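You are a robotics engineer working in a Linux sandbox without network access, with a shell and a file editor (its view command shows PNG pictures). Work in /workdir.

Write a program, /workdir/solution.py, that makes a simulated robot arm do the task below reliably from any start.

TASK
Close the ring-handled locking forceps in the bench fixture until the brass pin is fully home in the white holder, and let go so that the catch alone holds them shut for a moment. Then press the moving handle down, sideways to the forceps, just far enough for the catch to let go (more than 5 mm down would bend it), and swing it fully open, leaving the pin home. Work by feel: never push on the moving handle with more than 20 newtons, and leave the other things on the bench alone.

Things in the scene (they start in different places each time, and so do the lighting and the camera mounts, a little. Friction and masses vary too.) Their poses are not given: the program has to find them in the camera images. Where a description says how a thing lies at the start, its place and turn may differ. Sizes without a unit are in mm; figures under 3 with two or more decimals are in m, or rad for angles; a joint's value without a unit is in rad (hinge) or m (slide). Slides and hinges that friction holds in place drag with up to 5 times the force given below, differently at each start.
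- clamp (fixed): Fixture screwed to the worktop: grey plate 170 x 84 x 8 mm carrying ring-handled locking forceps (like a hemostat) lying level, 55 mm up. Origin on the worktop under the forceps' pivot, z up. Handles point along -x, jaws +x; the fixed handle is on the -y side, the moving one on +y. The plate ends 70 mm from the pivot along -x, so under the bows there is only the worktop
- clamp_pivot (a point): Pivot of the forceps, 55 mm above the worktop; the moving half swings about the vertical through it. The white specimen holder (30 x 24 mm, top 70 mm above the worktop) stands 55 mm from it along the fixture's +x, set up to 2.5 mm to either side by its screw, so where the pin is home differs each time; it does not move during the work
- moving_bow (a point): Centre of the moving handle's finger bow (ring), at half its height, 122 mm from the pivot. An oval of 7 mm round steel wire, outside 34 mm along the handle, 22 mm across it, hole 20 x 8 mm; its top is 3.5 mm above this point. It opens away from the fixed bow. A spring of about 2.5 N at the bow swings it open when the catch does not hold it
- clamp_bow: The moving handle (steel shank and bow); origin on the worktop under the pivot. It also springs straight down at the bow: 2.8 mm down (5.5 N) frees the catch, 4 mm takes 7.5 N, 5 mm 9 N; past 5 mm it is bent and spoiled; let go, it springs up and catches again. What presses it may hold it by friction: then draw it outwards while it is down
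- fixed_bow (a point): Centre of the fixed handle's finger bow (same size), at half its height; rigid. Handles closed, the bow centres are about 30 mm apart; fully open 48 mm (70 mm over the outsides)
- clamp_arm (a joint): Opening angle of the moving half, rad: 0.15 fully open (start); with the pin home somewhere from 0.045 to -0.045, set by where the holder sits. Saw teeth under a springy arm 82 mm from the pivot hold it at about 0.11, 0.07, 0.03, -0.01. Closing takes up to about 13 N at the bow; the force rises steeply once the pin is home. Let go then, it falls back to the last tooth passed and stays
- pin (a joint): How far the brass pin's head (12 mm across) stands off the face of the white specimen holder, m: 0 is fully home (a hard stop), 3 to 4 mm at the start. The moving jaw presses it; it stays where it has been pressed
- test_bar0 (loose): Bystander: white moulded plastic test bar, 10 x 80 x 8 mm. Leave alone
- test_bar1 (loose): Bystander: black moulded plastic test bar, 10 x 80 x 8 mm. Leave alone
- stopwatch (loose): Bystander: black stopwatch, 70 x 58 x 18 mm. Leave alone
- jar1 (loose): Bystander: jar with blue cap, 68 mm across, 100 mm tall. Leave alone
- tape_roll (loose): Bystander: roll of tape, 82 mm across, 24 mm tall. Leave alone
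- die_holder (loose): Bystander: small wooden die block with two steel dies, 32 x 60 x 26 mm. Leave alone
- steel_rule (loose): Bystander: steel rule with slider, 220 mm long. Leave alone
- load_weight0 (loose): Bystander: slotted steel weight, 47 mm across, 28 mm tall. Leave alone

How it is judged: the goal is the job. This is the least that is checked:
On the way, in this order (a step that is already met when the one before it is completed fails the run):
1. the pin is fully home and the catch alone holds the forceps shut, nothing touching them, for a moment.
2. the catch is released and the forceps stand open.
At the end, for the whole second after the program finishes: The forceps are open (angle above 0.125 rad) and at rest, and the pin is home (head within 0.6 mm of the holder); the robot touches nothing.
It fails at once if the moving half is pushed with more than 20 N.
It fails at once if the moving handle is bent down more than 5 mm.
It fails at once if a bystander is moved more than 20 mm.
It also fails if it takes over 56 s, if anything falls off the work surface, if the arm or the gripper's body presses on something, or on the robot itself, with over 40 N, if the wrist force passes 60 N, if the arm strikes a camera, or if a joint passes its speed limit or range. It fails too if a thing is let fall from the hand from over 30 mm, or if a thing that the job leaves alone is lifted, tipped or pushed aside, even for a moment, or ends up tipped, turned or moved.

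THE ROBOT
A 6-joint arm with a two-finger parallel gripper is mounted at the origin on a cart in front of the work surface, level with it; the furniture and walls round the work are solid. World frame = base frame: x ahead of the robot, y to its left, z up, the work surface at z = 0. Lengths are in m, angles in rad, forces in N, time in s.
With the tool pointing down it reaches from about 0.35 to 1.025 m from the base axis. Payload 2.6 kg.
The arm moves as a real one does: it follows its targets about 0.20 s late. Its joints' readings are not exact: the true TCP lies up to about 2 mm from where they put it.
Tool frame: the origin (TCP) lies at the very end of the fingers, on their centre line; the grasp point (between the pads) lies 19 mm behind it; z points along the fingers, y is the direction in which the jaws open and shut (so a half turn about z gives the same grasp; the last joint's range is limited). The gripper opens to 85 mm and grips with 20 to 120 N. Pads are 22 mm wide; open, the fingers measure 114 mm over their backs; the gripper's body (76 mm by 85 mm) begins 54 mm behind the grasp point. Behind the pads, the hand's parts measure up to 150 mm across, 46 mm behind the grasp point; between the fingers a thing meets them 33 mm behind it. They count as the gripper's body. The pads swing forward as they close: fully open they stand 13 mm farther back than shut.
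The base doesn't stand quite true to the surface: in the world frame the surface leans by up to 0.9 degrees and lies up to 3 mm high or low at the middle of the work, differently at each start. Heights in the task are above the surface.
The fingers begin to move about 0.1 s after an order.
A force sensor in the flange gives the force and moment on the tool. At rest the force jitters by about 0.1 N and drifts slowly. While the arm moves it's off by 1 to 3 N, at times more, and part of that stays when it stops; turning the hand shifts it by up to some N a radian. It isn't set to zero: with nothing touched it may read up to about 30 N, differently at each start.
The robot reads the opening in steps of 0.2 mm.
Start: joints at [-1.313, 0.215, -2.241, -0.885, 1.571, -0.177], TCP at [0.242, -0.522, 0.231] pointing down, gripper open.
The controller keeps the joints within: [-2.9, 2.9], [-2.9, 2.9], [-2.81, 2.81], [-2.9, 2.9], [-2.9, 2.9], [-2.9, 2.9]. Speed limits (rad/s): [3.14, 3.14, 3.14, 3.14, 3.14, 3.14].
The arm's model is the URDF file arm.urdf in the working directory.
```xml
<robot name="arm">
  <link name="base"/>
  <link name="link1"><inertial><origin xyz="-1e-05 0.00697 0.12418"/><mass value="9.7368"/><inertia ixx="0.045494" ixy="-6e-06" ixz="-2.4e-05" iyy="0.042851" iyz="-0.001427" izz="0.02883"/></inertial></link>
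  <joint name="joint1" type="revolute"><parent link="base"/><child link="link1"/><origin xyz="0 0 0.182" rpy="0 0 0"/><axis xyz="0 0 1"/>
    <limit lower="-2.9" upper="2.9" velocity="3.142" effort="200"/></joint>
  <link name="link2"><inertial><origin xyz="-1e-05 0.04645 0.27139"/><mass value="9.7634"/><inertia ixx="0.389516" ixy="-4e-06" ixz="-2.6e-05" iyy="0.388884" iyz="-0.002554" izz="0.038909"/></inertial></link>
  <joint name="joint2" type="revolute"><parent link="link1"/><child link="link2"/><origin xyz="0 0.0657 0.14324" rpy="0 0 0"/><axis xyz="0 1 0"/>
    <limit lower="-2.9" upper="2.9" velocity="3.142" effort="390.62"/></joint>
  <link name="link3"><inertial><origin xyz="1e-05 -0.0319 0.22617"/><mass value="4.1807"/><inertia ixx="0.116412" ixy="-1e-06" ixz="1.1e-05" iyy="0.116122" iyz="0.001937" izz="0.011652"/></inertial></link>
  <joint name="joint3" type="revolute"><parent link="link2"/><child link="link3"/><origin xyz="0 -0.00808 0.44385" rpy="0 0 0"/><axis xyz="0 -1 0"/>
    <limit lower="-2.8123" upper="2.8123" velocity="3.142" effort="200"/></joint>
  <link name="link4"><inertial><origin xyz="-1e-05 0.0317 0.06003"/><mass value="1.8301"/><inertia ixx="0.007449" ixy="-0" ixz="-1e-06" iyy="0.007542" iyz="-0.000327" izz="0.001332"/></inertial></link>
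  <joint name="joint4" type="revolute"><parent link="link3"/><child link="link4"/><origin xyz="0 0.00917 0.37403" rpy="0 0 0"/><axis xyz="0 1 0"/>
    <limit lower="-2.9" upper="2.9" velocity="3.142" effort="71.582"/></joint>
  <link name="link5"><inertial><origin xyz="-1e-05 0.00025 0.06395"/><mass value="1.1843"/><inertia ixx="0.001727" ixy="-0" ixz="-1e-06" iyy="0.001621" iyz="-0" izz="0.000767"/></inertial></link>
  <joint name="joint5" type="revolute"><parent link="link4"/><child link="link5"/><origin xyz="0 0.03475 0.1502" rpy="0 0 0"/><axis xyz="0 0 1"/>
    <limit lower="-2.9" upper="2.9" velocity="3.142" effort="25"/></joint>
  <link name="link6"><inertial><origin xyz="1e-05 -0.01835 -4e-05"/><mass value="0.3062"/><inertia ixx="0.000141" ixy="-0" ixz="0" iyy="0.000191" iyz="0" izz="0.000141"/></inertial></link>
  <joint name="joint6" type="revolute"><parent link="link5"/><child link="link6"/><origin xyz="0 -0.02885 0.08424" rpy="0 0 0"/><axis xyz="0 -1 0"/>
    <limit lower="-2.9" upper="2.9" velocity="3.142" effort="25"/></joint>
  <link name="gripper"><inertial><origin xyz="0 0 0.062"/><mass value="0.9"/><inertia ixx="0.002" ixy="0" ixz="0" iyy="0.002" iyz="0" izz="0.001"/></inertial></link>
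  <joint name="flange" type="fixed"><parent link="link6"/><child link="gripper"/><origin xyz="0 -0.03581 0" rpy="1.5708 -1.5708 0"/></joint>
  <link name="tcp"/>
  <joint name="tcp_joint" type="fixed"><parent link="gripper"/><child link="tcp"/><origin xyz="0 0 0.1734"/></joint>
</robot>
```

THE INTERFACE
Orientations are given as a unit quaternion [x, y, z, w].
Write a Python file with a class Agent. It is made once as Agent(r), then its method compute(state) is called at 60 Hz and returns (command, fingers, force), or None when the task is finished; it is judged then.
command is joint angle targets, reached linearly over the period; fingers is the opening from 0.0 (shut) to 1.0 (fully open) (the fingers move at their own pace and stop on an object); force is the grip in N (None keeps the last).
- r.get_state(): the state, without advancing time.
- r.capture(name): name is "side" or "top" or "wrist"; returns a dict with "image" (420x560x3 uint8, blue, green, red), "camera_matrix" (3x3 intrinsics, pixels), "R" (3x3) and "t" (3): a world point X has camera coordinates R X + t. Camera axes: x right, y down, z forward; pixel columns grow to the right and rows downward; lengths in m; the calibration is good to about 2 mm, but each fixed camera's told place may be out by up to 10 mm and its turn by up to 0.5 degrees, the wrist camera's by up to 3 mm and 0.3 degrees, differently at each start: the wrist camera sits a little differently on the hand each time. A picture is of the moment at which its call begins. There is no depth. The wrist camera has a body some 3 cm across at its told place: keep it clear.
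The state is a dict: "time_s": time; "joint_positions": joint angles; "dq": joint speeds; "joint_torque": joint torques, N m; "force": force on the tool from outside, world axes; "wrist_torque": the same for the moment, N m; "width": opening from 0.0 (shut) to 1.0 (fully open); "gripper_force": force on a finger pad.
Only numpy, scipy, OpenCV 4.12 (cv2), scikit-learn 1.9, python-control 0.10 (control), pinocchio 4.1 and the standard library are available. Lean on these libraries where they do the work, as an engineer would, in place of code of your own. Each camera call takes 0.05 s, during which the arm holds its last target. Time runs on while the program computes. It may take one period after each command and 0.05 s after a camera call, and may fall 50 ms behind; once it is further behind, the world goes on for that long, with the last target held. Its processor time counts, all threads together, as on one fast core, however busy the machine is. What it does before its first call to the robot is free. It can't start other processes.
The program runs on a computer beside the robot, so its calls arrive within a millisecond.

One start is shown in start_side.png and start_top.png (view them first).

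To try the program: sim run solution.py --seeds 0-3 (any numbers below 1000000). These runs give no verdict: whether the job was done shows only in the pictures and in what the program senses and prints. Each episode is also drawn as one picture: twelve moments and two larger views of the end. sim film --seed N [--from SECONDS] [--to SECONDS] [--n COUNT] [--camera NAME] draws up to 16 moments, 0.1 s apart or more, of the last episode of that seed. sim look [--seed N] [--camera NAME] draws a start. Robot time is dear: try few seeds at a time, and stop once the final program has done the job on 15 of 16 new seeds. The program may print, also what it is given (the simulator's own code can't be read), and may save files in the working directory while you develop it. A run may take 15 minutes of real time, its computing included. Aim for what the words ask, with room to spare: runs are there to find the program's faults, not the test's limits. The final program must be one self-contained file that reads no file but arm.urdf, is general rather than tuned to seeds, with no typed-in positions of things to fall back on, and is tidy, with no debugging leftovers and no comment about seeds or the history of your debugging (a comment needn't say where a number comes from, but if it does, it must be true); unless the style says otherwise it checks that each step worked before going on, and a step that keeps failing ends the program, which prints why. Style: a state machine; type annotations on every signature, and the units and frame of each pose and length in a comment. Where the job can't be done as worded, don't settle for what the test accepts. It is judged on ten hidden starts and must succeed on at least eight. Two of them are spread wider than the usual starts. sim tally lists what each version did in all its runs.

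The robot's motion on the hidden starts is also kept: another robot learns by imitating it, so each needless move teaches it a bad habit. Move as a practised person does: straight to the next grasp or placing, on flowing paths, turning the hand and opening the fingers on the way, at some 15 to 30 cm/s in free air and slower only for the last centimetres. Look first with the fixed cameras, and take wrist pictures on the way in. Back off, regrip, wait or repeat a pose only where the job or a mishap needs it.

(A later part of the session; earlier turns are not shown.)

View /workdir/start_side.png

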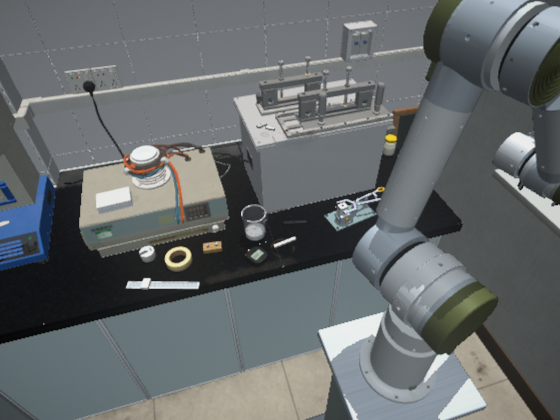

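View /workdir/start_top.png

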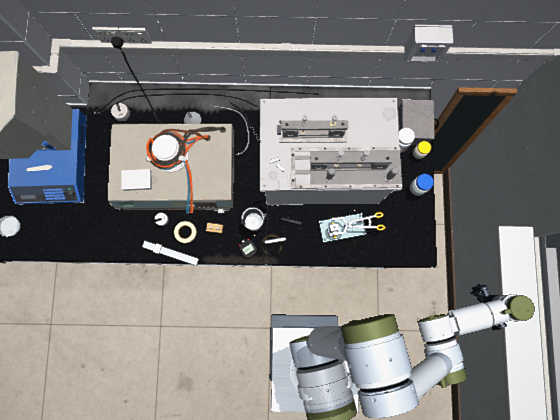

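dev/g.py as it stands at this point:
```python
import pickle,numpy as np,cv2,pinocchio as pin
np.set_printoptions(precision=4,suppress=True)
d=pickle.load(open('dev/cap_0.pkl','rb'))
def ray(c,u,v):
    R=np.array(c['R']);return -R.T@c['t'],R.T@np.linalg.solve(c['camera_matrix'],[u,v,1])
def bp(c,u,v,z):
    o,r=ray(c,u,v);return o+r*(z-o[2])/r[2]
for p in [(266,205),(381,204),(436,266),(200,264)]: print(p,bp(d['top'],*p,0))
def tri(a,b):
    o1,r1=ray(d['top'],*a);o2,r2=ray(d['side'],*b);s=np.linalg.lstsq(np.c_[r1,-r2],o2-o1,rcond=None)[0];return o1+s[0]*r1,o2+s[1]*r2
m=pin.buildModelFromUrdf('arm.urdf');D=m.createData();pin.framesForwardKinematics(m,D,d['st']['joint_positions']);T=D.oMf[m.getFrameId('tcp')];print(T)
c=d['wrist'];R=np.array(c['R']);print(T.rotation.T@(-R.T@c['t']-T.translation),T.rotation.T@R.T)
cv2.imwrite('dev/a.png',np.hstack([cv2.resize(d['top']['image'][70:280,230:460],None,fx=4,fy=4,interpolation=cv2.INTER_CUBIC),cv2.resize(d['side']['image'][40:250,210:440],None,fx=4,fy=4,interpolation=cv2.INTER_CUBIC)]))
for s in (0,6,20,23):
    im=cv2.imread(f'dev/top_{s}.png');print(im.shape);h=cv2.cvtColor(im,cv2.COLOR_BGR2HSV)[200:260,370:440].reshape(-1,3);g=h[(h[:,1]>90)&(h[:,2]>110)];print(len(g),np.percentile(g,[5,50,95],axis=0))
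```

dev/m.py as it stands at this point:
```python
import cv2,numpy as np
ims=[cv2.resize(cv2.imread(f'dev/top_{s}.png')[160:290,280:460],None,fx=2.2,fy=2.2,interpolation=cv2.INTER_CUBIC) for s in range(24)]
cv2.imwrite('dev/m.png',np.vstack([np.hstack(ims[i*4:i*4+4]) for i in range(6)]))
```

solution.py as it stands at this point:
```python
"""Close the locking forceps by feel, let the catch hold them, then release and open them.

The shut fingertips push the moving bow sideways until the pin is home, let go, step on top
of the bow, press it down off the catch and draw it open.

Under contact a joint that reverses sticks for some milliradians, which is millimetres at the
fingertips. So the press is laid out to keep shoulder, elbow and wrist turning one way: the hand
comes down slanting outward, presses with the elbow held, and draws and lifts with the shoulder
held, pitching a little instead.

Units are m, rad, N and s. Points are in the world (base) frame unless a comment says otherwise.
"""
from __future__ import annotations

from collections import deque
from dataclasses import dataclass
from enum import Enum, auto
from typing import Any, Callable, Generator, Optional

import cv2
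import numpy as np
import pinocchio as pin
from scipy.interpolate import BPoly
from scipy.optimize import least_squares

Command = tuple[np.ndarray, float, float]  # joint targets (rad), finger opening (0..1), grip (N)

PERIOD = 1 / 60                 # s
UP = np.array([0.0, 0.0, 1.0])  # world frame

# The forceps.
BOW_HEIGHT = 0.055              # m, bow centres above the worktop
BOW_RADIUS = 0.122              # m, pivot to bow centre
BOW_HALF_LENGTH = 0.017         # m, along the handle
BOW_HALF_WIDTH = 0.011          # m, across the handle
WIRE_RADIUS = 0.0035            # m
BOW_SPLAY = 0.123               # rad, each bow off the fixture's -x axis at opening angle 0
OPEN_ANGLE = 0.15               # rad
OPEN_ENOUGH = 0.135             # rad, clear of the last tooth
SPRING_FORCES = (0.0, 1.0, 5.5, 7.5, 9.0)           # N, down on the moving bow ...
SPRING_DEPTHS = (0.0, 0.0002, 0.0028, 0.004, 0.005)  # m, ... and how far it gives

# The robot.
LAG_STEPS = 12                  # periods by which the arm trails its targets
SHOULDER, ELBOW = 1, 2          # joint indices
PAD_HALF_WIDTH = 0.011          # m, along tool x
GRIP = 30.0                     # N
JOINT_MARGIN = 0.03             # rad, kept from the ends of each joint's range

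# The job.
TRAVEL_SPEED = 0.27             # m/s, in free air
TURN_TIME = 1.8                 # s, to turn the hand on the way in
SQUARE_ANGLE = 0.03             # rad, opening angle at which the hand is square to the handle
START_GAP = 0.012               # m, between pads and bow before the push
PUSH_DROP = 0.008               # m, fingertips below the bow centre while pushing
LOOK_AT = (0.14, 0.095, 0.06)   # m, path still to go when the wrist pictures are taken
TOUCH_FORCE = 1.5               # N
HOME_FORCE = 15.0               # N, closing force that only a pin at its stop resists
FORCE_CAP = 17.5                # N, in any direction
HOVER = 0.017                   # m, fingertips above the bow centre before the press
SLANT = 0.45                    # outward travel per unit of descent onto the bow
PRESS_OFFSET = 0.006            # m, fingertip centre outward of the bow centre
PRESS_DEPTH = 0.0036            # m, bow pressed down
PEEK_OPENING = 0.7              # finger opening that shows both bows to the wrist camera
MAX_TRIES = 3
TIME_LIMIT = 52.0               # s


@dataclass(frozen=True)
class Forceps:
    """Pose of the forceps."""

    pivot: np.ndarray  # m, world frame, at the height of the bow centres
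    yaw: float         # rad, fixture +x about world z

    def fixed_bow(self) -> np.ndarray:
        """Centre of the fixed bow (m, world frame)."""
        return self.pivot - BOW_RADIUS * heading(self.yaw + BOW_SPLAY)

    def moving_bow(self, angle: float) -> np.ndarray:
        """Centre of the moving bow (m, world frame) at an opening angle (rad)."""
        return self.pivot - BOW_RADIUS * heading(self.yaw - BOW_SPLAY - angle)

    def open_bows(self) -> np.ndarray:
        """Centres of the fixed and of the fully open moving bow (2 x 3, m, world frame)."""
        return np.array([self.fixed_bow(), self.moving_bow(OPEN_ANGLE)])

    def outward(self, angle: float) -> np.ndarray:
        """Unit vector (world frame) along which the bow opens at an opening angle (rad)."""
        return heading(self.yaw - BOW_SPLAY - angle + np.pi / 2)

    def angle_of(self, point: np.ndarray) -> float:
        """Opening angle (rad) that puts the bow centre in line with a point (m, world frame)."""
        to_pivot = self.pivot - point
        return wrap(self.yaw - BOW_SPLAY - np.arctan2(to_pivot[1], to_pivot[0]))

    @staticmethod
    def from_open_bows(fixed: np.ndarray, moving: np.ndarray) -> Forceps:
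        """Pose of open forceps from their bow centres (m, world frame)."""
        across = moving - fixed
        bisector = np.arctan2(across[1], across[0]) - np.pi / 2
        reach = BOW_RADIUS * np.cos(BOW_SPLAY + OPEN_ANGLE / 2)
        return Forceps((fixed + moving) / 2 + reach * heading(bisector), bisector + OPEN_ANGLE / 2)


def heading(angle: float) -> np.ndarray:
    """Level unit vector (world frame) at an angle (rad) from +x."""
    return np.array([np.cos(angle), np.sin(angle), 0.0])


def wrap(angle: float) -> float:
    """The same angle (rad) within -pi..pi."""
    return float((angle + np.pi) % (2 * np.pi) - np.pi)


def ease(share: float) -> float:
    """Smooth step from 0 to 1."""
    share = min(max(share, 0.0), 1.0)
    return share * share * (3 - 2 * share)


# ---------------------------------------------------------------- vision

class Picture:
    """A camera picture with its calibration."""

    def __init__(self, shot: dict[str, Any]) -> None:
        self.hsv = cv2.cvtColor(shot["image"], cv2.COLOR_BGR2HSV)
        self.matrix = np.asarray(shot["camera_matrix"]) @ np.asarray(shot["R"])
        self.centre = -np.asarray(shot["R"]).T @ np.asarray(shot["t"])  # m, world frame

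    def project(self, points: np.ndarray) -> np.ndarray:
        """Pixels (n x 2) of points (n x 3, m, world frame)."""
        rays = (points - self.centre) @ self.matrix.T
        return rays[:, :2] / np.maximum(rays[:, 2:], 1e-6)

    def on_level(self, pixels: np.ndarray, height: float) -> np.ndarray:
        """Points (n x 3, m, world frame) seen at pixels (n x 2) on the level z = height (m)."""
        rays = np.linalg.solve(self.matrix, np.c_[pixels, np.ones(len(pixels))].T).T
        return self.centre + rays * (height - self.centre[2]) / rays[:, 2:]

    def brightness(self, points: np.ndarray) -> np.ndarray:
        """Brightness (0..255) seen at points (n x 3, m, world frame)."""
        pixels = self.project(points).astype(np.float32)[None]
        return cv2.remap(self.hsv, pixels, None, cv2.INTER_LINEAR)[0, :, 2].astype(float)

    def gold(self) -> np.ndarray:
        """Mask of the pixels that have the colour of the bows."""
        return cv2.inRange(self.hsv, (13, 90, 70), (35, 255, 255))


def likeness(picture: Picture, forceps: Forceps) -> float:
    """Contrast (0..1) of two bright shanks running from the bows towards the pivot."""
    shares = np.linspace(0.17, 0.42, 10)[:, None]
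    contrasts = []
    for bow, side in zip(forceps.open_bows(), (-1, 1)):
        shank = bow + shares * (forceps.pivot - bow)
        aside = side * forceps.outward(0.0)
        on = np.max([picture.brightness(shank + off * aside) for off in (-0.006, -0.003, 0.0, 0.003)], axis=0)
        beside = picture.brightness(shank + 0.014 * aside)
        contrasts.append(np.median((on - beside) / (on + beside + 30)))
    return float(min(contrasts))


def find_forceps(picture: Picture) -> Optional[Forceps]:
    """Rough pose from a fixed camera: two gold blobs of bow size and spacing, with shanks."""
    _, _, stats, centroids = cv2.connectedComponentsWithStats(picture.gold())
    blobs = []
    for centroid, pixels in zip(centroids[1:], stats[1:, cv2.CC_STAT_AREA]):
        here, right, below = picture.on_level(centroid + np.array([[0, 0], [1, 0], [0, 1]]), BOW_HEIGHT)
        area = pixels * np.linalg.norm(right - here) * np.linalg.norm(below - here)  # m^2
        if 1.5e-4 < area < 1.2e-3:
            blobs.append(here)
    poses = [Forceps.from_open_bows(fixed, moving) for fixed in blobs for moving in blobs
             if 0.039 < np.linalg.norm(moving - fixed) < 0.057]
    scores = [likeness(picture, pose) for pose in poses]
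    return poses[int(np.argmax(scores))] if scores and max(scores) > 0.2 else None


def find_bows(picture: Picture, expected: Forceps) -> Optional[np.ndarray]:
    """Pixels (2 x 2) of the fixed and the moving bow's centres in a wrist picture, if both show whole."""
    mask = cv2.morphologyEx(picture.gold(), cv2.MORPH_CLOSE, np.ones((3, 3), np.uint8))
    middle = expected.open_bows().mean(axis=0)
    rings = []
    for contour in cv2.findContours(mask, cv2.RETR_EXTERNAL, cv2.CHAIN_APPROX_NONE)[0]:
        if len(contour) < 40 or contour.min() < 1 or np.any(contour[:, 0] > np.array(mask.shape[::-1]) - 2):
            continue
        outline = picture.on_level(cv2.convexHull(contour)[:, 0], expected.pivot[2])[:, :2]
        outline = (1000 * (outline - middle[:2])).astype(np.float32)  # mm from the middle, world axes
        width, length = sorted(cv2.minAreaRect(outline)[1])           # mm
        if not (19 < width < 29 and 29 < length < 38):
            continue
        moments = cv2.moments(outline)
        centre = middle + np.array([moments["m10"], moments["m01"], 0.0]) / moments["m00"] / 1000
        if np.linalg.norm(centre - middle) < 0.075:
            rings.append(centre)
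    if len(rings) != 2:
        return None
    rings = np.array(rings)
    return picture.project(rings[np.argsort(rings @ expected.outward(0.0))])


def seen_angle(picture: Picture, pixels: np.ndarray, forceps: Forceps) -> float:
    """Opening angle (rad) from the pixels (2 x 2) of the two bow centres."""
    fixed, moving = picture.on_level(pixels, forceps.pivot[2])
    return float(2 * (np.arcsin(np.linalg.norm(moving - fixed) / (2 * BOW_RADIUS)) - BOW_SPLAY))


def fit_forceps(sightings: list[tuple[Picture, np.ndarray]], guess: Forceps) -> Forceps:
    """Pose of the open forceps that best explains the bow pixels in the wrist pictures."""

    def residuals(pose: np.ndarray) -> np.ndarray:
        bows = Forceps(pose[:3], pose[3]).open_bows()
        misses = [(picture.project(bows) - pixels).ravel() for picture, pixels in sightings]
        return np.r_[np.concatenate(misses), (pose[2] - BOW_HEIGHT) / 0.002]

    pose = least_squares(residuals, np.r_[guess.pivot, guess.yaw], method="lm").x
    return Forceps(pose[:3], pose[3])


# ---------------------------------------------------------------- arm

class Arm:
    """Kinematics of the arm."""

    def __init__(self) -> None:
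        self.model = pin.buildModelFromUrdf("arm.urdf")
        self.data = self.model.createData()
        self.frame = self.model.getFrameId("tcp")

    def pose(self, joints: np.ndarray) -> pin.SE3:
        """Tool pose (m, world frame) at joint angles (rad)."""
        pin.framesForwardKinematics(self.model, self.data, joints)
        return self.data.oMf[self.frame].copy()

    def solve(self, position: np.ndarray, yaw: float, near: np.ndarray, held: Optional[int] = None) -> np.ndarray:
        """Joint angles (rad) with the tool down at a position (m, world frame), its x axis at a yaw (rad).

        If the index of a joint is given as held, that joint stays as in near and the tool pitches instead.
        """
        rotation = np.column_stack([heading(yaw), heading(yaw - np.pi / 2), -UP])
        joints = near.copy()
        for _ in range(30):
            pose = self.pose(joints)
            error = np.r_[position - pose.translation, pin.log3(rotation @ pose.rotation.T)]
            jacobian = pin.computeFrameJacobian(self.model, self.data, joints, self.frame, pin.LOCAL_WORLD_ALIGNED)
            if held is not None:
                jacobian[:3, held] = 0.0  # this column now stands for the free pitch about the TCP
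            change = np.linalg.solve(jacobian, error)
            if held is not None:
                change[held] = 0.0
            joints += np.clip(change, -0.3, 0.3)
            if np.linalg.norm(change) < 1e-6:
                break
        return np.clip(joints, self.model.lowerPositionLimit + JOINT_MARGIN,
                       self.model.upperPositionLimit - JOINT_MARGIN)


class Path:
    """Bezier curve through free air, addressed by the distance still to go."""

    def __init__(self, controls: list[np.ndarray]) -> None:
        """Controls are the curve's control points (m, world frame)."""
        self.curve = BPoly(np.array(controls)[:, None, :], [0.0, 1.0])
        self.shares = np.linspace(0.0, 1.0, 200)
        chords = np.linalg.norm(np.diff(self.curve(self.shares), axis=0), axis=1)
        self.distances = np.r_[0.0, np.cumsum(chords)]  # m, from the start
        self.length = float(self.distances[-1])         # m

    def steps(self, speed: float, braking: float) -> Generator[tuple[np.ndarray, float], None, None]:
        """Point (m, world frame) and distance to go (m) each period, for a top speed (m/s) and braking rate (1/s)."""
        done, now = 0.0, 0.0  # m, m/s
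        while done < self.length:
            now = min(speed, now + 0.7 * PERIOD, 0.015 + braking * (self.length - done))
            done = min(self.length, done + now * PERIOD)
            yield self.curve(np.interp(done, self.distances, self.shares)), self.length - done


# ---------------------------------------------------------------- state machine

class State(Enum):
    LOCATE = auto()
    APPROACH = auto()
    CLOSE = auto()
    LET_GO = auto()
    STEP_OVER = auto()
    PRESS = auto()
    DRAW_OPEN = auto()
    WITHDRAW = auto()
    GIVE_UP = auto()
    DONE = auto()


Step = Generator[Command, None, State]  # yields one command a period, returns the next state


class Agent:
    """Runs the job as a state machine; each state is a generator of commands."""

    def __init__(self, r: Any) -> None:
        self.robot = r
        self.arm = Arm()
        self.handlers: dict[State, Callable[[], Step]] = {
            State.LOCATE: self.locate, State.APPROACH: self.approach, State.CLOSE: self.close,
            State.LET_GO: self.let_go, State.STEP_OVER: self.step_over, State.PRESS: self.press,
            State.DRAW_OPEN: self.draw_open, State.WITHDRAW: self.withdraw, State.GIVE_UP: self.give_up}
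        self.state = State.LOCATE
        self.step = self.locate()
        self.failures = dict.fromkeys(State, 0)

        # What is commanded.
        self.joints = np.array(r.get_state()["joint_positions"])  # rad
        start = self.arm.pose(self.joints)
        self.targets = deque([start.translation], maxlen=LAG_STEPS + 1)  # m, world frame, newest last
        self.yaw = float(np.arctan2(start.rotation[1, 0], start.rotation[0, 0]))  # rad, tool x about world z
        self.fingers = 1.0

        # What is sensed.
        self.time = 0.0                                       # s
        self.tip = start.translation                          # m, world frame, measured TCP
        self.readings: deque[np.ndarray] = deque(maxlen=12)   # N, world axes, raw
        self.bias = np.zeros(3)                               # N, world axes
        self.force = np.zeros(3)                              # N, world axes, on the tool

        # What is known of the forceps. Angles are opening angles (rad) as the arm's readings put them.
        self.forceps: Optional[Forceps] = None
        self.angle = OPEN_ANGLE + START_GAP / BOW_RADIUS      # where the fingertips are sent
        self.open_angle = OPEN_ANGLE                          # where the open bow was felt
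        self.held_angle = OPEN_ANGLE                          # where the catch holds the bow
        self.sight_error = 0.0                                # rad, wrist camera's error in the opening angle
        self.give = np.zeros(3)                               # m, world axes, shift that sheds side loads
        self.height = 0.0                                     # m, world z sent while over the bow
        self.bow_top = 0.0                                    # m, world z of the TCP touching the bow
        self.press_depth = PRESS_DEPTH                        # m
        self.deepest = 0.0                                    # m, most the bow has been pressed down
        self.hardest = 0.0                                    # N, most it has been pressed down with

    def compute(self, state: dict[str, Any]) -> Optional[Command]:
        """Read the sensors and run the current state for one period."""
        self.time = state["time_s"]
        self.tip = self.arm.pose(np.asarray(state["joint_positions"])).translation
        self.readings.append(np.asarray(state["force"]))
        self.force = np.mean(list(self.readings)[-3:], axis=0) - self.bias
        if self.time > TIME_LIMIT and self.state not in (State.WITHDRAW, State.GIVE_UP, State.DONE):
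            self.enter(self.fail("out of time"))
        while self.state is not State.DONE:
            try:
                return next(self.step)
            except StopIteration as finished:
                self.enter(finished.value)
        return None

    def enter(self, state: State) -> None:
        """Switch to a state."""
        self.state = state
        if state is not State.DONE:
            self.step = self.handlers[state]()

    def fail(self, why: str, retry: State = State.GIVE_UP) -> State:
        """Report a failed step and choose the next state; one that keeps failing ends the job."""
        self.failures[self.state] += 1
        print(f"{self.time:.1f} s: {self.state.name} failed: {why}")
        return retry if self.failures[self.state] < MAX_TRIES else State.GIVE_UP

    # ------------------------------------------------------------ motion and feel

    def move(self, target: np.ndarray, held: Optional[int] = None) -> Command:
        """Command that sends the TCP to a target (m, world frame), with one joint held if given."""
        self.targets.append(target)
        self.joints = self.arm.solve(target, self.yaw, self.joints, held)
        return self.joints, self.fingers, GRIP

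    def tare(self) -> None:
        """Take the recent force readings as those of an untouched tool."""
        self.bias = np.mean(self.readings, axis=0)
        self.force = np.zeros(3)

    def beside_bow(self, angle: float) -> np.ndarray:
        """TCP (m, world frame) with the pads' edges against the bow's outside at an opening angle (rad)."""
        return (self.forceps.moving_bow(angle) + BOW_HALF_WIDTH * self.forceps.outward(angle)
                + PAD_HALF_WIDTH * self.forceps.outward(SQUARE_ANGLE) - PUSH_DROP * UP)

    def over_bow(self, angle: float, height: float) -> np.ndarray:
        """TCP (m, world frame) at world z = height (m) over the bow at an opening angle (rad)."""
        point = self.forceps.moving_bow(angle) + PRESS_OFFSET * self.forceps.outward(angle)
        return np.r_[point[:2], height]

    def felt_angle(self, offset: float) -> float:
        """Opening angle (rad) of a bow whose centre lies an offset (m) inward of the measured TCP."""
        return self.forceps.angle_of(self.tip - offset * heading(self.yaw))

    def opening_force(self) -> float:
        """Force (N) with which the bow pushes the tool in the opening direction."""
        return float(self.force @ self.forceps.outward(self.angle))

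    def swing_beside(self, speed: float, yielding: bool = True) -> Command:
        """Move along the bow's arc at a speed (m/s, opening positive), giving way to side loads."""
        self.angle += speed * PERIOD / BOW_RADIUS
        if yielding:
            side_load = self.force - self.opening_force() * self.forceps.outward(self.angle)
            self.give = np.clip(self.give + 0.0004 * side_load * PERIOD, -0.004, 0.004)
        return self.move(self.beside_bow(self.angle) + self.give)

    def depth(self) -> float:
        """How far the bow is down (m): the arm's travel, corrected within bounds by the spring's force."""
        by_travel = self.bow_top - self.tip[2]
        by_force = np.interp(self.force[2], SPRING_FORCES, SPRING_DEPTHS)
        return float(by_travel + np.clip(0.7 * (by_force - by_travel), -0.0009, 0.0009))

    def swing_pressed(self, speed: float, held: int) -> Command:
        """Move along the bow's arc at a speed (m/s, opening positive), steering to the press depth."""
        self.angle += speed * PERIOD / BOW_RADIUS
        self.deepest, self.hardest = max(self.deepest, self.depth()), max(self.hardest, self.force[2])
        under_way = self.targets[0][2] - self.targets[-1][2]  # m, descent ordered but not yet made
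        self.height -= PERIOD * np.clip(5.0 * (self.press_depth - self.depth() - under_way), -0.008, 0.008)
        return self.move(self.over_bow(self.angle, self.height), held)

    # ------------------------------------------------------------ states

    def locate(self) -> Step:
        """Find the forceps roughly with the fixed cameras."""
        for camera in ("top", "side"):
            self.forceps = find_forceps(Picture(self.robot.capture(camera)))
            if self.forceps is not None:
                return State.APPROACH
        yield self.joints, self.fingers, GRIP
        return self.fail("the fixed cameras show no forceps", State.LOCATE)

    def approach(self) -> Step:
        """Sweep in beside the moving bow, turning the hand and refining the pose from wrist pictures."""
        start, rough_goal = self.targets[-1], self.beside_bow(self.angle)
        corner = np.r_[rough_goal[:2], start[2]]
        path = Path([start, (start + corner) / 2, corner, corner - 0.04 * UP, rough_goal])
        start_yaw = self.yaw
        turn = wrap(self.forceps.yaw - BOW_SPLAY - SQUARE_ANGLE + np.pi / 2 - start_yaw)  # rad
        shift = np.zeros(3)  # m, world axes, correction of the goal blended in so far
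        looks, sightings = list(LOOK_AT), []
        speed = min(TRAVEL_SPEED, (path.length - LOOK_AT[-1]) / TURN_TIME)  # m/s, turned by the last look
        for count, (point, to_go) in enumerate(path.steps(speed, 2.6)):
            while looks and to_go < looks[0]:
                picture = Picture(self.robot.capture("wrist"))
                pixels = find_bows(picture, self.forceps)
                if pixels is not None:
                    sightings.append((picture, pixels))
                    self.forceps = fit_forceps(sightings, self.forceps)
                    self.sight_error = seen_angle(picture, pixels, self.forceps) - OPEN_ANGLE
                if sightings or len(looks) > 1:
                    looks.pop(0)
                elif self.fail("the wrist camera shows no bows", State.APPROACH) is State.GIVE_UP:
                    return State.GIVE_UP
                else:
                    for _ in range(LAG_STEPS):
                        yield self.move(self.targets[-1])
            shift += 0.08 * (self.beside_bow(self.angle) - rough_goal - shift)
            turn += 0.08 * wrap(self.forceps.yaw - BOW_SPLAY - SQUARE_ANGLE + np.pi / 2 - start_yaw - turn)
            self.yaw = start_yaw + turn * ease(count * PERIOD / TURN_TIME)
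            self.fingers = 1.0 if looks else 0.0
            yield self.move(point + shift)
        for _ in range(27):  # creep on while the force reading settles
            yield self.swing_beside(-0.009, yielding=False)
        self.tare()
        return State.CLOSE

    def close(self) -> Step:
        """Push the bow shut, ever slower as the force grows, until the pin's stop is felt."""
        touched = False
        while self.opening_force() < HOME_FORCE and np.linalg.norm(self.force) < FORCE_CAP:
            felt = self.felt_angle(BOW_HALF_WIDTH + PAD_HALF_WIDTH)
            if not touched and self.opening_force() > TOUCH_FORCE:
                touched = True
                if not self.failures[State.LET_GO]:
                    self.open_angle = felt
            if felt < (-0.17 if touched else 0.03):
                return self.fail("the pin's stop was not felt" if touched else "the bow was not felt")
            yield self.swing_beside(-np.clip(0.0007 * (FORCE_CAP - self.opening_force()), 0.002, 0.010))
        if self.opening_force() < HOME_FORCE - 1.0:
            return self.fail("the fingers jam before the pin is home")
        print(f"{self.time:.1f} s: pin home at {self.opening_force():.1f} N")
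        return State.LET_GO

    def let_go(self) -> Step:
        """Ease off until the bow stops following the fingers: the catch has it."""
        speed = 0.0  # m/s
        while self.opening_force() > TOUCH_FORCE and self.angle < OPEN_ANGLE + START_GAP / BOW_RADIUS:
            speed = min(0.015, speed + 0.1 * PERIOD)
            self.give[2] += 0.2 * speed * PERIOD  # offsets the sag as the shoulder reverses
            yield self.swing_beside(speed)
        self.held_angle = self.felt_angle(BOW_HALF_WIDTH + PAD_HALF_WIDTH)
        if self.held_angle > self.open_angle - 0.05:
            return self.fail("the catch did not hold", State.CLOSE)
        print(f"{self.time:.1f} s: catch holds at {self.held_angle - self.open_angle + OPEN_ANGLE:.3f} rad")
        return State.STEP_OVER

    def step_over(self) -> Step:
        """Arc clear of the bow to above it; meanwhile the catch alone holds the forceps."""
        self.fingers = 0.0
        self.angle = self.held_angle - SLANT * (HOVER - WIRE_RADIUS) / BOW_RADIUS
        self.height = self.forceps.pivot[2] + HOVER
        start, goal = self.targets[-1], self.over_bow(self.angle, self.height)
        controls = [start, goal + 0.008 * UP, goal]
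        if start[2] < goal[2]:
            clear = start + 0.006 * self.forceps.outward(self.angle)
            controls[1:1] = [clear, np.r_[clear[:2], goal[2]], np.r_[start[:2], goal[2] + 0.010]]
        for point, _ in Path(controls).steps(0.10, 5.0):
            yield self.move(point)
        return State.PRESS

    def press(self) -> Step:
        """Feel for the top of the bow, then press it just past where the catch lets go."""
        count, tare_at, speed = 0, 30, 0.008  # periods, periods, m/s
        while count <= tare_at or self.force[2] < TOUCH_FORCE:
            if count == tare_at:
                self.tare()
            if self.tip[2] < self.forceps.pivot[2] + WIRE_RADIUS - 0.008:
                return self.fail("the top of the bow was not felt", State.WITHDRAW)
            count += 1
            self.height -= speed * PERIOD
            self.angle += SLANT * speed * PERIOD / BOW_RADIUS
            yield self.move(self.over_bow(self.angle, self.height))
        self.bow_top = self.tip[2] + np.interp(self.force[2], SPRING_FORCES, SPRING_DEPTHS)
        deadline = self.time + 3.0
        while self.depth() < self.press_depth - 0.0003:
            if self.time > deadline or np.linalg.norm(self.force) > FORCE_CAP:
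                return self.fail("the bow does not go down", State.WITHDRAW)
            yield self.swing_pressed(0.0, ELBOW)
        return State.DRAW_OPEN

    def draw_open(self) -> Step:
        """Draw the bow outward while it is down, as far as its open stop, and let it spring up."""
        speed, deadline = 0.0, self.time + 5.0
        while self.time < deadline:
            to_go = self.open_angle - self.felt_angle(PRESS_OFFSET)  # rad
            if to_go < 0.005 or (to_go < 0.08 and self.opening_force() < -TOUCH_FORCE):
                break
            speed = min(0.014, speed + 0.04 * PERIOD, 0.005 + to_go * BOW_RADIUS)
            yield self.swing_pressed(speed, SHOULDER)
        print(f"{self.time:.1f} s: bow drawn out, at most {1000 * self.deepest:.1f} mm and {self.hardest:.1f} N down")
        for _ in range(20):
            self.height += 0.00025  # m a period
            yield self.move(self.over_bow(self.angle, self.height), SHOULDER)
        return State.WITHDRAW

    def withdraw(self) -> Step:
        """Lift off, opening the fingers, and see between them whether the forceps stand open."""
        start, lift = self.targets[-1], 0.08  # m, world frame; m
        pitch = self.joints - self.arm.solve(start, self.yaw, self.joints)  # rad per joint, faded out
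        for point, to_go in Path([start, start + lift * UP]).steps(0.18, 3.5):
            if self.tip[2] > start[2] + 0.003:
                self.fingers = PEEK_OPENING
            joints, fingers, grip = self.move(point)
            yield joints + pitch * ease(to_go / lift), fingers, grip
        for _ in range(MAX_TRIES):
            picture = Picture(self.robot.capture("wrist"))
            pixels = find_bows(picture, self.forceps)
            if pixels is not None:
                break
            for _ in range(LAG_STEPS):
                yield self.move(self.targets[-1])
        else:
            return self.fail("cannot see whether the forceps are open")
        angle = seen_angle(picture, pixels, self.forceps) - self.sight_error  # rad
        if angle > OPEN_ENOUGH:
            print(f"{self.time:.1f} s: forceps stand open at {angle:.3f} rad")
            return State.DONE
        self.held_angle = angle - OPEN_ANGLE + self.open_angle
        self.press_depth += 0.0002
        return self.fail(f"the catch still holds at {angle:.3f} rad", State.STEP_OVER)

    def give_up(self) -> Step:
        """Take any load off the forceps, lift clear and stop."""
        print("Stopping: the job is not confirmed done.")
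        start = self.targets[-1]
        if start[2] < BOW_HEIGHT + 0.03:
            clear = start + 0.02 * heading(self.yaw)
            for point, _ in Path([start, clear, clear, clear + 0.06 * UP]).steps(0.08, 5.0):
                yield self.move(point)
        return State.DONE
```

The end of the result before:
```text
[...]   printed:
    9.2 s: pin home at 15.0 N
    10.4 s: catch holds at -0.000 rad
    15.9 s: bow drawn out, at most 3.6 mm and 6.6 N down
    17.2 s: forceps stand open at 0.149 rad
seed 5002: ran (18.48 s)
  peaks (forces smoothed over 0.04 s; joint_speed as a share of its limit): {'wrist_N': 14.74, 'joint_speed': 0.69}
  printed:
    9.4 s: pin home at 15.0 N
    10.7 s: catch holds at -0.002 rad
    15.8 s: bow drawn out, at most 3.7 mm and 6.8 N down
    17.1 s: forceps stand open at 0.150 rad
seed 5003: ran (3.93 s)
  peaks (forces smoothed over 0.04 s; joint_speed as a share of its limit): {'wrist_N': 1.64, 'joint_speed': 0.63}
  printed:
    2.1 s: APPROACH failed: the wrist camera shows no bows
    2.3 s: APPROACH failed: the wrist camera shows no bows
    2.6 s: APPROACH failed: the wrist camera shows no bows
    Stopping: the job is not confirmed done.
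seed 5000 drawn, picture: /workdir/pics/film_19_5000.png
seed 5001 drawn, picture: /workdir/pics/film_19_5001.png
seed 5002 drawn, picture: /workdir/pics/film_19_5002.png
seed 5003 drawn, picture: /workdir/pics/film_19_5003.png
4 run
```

```bash
cd /workdir; cat solution.py dev/logtail.py > dev/run.py; sim run dev/run.py --seeds 5003 | grep log; sim run dev/run.py --seeds 5000 | grep -E "log|fail|open"; cat > dev/v.py <<'E'
import sys,pickle,glob;sys.path.insert(0,'.')
from solution import *
n=len(glob.glob('dev/log_*'));rows=[]
for k in (n-2,n-1):
    sh,L,pv,yaw=pickle.load(open(f'dev/log_{k}.pkl','rb'));S=sh[1:4]+sh[-1:]
    c=lambda i:cv2.resize(i[200:420,170:380],None,fx=2,fy=2,interpolation=cv2.INTER_NEAREST)
    rows+=[np.hstack([c(s['image']) for s in S]),np.hstack([c(cv2.cvtColor(Picture(s).gold(),8)) for s in S])]
cv2.imwrite('dev/b.png',np.vstack(rows))
E
python3 dev/v.py
```

View /workdir/dev/b.png

```text
    log 11 open 0.15 top -0.055 [ 0.5247 -0.2274  0.055 ]
    17.7 s: WITHDRAW failed: cannot see whether the forceps are open
    log 12 open 0.148 top 0.0035 [ 0.5161 -0.3377  0.055 ]
```

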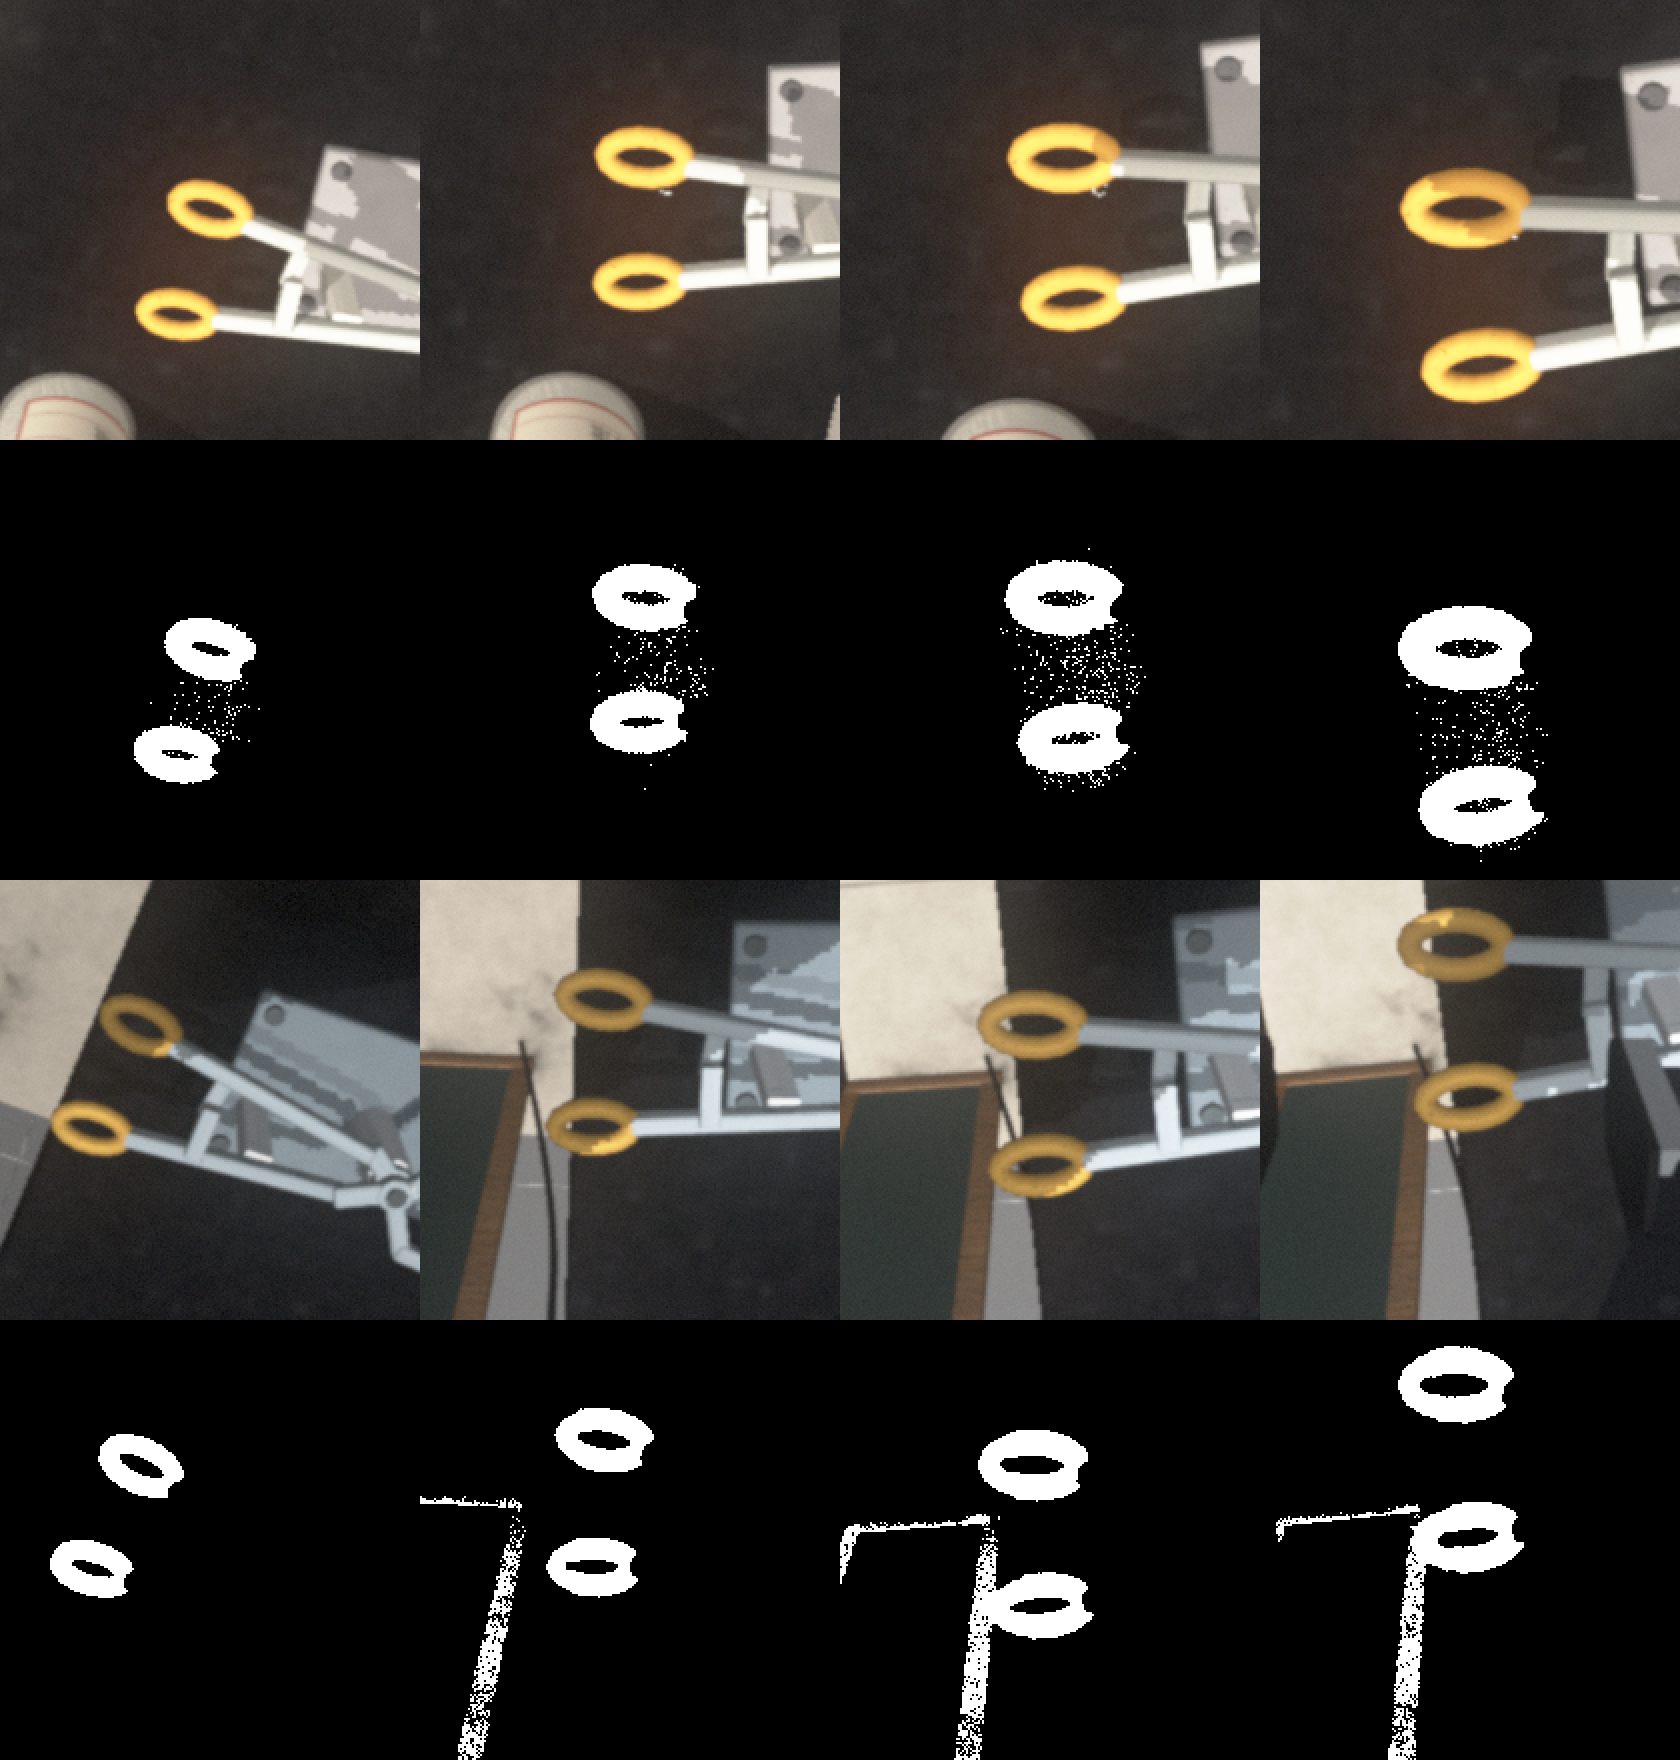

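```bash
cd /workdir; cp solution.py dev/old.py; python3 - <<'E'
s=open('solution.py').read()
def rep(a,b):
    global s
    assert s.count(a)==1,(s.count(a),a);s=s.replace(a,b)
def cut(a,b,new):
    global s
    s=s[:s.index(a)]+new+s[s.index(b):]
rep('''        self.hsv = cv2.cvtColor(shot["image"], cv2.COLOR_BGR2HSV)
''','''        blue, green, red = cv2.split(shot["image"])
        self.grey = cv2.cvtColor(shot["image"], cv2.COLOR_BGR2GRAY)
        self.gold = cv2.subtract(cv2.min(red, green), blue)  # 0..255, how much a pixel has the bows' colour
''')
cut("        return cv2.remap(self.hsv","def likeness",'''        return cv2.remap(self.grey, pixels, None, cv2.INTER_LINEAR)[0].astype(float)

    def gold_plan(self, corner: np.ndarray, axes: np.ndarray, cells: int) -> np.ndarray:
        """Square plan view of the gold, from its corner and its column and row steps (2 x 3; m, world frame)."""
        homography = self.matrix @ np.column_stack([*axes, corner - self.centre])
        return cv2.warpPerspective(self.gold, homography, (cells, cells),
                                   flags=cv2.INTER_LINEAR | cv2.WARP_INVERSE_MAP)


''')
cut("def find_forceps","def seen_angle",'''def gold_blobs(picture: Picture, level: int) -> list[np.ndarray]:
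    """Centres (m, world frame, at bow height) of the bow-sized patches more golden than a level (0..255)."""
    _, _, stats, centroids = cv2.connectedComponentsWithStats((picture.gold > level).astype(np.uint8))
    here, right, below = (picture.on_level(centroids[1:] + step, BOW_HEIGHT) for step in ([0, 0], [1, 0], [0, 1]))
    areas = stats[1:, cv2.CC_STAT_AREA] * np.abs(np.cross(right - here, below - here)[:, 2])  # m^2
    return list(here[(areas > 1.5e-4) & (areas < 1.2e-3)])


def find_forceps(picture: Picture) -> Optional[Forceps]:
    """Rough pose from a fixed camera: two gold blobs of bow size and spacing, with shanks."""
    poses = []
    for level in (40, 60, 80):
        blobs = gold_blobs(picture, level)
        poses += [Forceps.from_open_bows(fixed, moving) for fixed in blobs for moving in blobs
                  if 0.040 < np.linalg.norm(moving - fixed) < 0.056]  # m
    scores = [likeness(picture, pose) for pose in poses]
    return poses[int(np.argmax(scores))] if scores and max(scores) > 0.25 else None


def find_bows(picture: Picture, expected: Forceps) -> Optional[np.ndarray]:
    """Pixels (2 x 2) of the fixed and the moving bow's centres in a wrist picture, by matching a ring."""
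    cell, cells, half = 0.0005, 360, 44  # m; plan width and half the template's width, in cells
    across = expected.outward(OPEN_ANGLE / 2 - BOW_SPLAY)
    axes = cell * np.array([np.cross(across, UP), across])                     # m, world axes
    corner = expected.open_bows().mean(axis=0) - cells / 2 * axes.sum(axis=0)  # m, world frame
    ring = np.zeros((2 * half + 1, 2 * half + 1), np.uint8)
    radii = [round((outside - WIRE_RADIUS) / cell) for outside in (BOW_HALF_LENGTH, BOW_HALF_WIDTH)]
    cv2.ellipse(ring, (half, half), radii, 0, 0, 360, 255, round(2 * WIRE_RADIUS / cell))
    match = cv2.matchTemplate(picture.gold_plan(corner, axes, cells), ring, cv2.TM_CCOEFF_NORMED)
    peaks = []
    for _ in range(2):
        _, score, _, peak = cv2.minMaxLoc(match)
        if score < 0.6:
            return None
        peaks.append(peak)
        cv2.circle(match, peak, half, 0.0, cv2.FILLED)
    peaks = np.array(peaks)
    peaks = peaks[np.argsort(peaks[:, 1])]
    stagger, spacing = cell * (peaks[1] - peaks[0])  # m, along and across the handles
    if abs(stagger) > 0.012 or not 0.022 < spacing < 0.056:
        return None
    return picture.project(corner + (peaks + half) @ axes)


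''')
rep("""        on = np.max([picture.brightness(shank + off * aside) for off in (-0.006, -0.003, 0.0, 0.003)], axis=0)
        beside = picture.brightness(shank + 0.014 * aside)
""","""        on = np.max([picture.brightness(shank + offset * aside) for offset in on_offsets], axis=0)
        beside = picture.brightness(shank + off_offset * aside)
""")
rep("    contrasts = []\n","    on_offsets, off_offset = (-0.006, -0.003, 0.0, 0.003), 0.014  # m, outward of the line from bow to pivot\n    contrasts = []\n")
rep("""            clear = start + 0.006 * self.forceps.outward(self.angle)
""","""            clear = start + 0.006 * self.forceps.outward(self.angle)  # m, world frame
""")
rep("            clear = start + 0.02 * heading(self.yaw)\n","            clear = start + 0.02 * heading(self.yaw)  # m, world frame\n")
rep("self.over_bow(self.angle, self.height)\n        controls","self.over_bow(self.angle, self.height)  # m, world frame\n        controls")
rep("self.beside_bow(self.angle)\n        corner = np.r_[rough_goal[:2], start[2]]\n","self.beside_bow(self.angle)  # m, world frame\n        corner = np.r_[rough_goal[:2], start[2]]                           # m, world frame\n")
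rep("        start = self.targets[-1]\n","        start = self.targets[-1]  # m, world frame\n")
open('solution.py','w').write(s)
E
cat > dev/t4.py <<'E'
import sys,pickle,glob,time;sys.path[:0]=['.','dev']
import solution,old
from solution import *
np.set_printoptions(precision=2,suppress=True,linewidth=170)
d=pickle.load(open('dev/cap_0.pkl','rb'));E=[];lk=solution.likeness
for s in range(104):
    sc=[];solution.likeness=lambda p,f:(sc.append((lk(p,f),f)),sc[-1][0])[1]
    c=dict(d['top']);c['image']=cv2.imread(f'dev/top_{s}.png');t=time.time();f=find_forceps(Picture(c));t=time.time()-t;g=old.find_forceps(old.Picture(c))
    E.append([1e3*np.abs(f.open_bows()-g.open_bows()).max(),abs(wrap(f.yaw-g.yaw)),max(x for x,_ in sc),max([x for x,h in sc if np.linalg.norm(h.pivot-g.pivot)>.03]),t*1e3])
print(np.min(E,0),np.max(E,0));solution.likeness=lk
mm=cv2.minMaxLoc;Z=[];cv2.minMaxLoc=lambda m:(Z.append(mm(m)[1]),mm(m))[1]
for k in range(len(glob.glob('dev/log_*'))):
    sh,L,pv,yaw=pickle.load(open(f'dev/log_{k}.pkl','rb'));f=find_forceps(Picture(sh[0]));Z.clear();S=[];A=[]
    for i,s in enumerate(sh[1:]):
        t=time.process_time();P=Picture(s);b=find_bows(P,f)
        if b is not None and i<3: S.append((P,b));f=fit_forceps(S,f)
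        t=time.process_time()-t;A.append(np.nan if b is None else 100*seen_angle(P,b,f))
    print(k,np.array(Z),np.array(A),1e3*(f.moving_bow(.15)-Forceps(pv,yaw).moving_bow(.15)),round(wrap(f.yaw-yaw),3),round(t,3))
E
python3 dev/t4.py
```

```text
[ 0.15  0.    0.56 -0.08  3.13] [ 1.93  0.04  0.8   0.27 12.78]
0 [0.92 0.9  0.92 0.91 0.92 0.91 0.91 0.91] [15.8  15.32 14.86 15.42] [ 0.37  0.38 -0.24] -0.001 0.005
1 [0.94 0.91 0.94 0.82 0.94 0.91 0.93 0.91] [16.6  16.47 16.41 16.68] [-0.33 -0.33  0.71] -0.004 0.004
2 [0.92 0.9  0.92 0.91 0.93 0.92 0.93 0.89] [16.95 16.49 16.4  16.68] [ 0.26  0.17 -0.11] -0.006 0.004
3 [0.94 0.9  0.93 0.91 0.93 0.9  0.93 0.91] [16.97 16.81 16.37 16.26] [-0.1   0.02  0.02] -0.004 0.005
4 [0.94 0.9  0.93 0.91 0.93 0.9  0.93 0.91] [16.97 16.78 16.36 16.26] [-0.06 -0.27  0.06] -0.0 0.004
5 [0.89 0.88 0.91 0.89 0.91 0.89 0.91 0.9 ] [15.4  14.95 14.94 15.42] [0.34 0.48 0.05] -0.004 0.004
6 [0.9  0.89 0.93 0.9  0.94 0.9  0.93 0.92] [16.18 16.49 16.08 16.68] [ 0.03 -0.04  0.32] -0.003 0.005
7 [0.92 0.91 0.92 0.91 0.93 0.91 0.94 0.91 0.  ] [16.18 15.3  15.66 15.85   nan] [ 0.09  0.13 -0.02] -0.003 0.004
8 [0.89 0.88 0.87 0.87 0.87 0.87 0.88 0.87 0.  ] [14.61 14.34 14.38 14.17   nan] [-0.06 -0.33  0.43] 0.008 0.004
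9 [0.91 0.9  0.93 0.91 0.93 0.9  0.94 0.91 0.  ] [16.56 16.39 16.44 16.68   nan] [0.05 0.15 0.39] -0.003 0.004
10 [0.93 0.92 0.94 0.92 0.94 0.92 0.9  0.83 0.93 0.91] [16.18 15.66 15.67  1.76 15.84] [0.1  0.17 0.21] -0.001 0.004
11 [0.93 0.91 0.93 0.91 0.92 0.91 0.92 0.9  0.92 0.9 ] [15.78 15.67 14.93 15.   15.  ] [0.01 5.22 1.9 ] 0.006 0.004
12 [0.9  0.88 0.87 0.86 0.86 0.86 0.88 0.85 0.87 0.84 0.87 0.84] [15.39 14.97 14.66 15.   15.   15.  ] [-0.27 -0.41  0.02] 0.001 0.004
```

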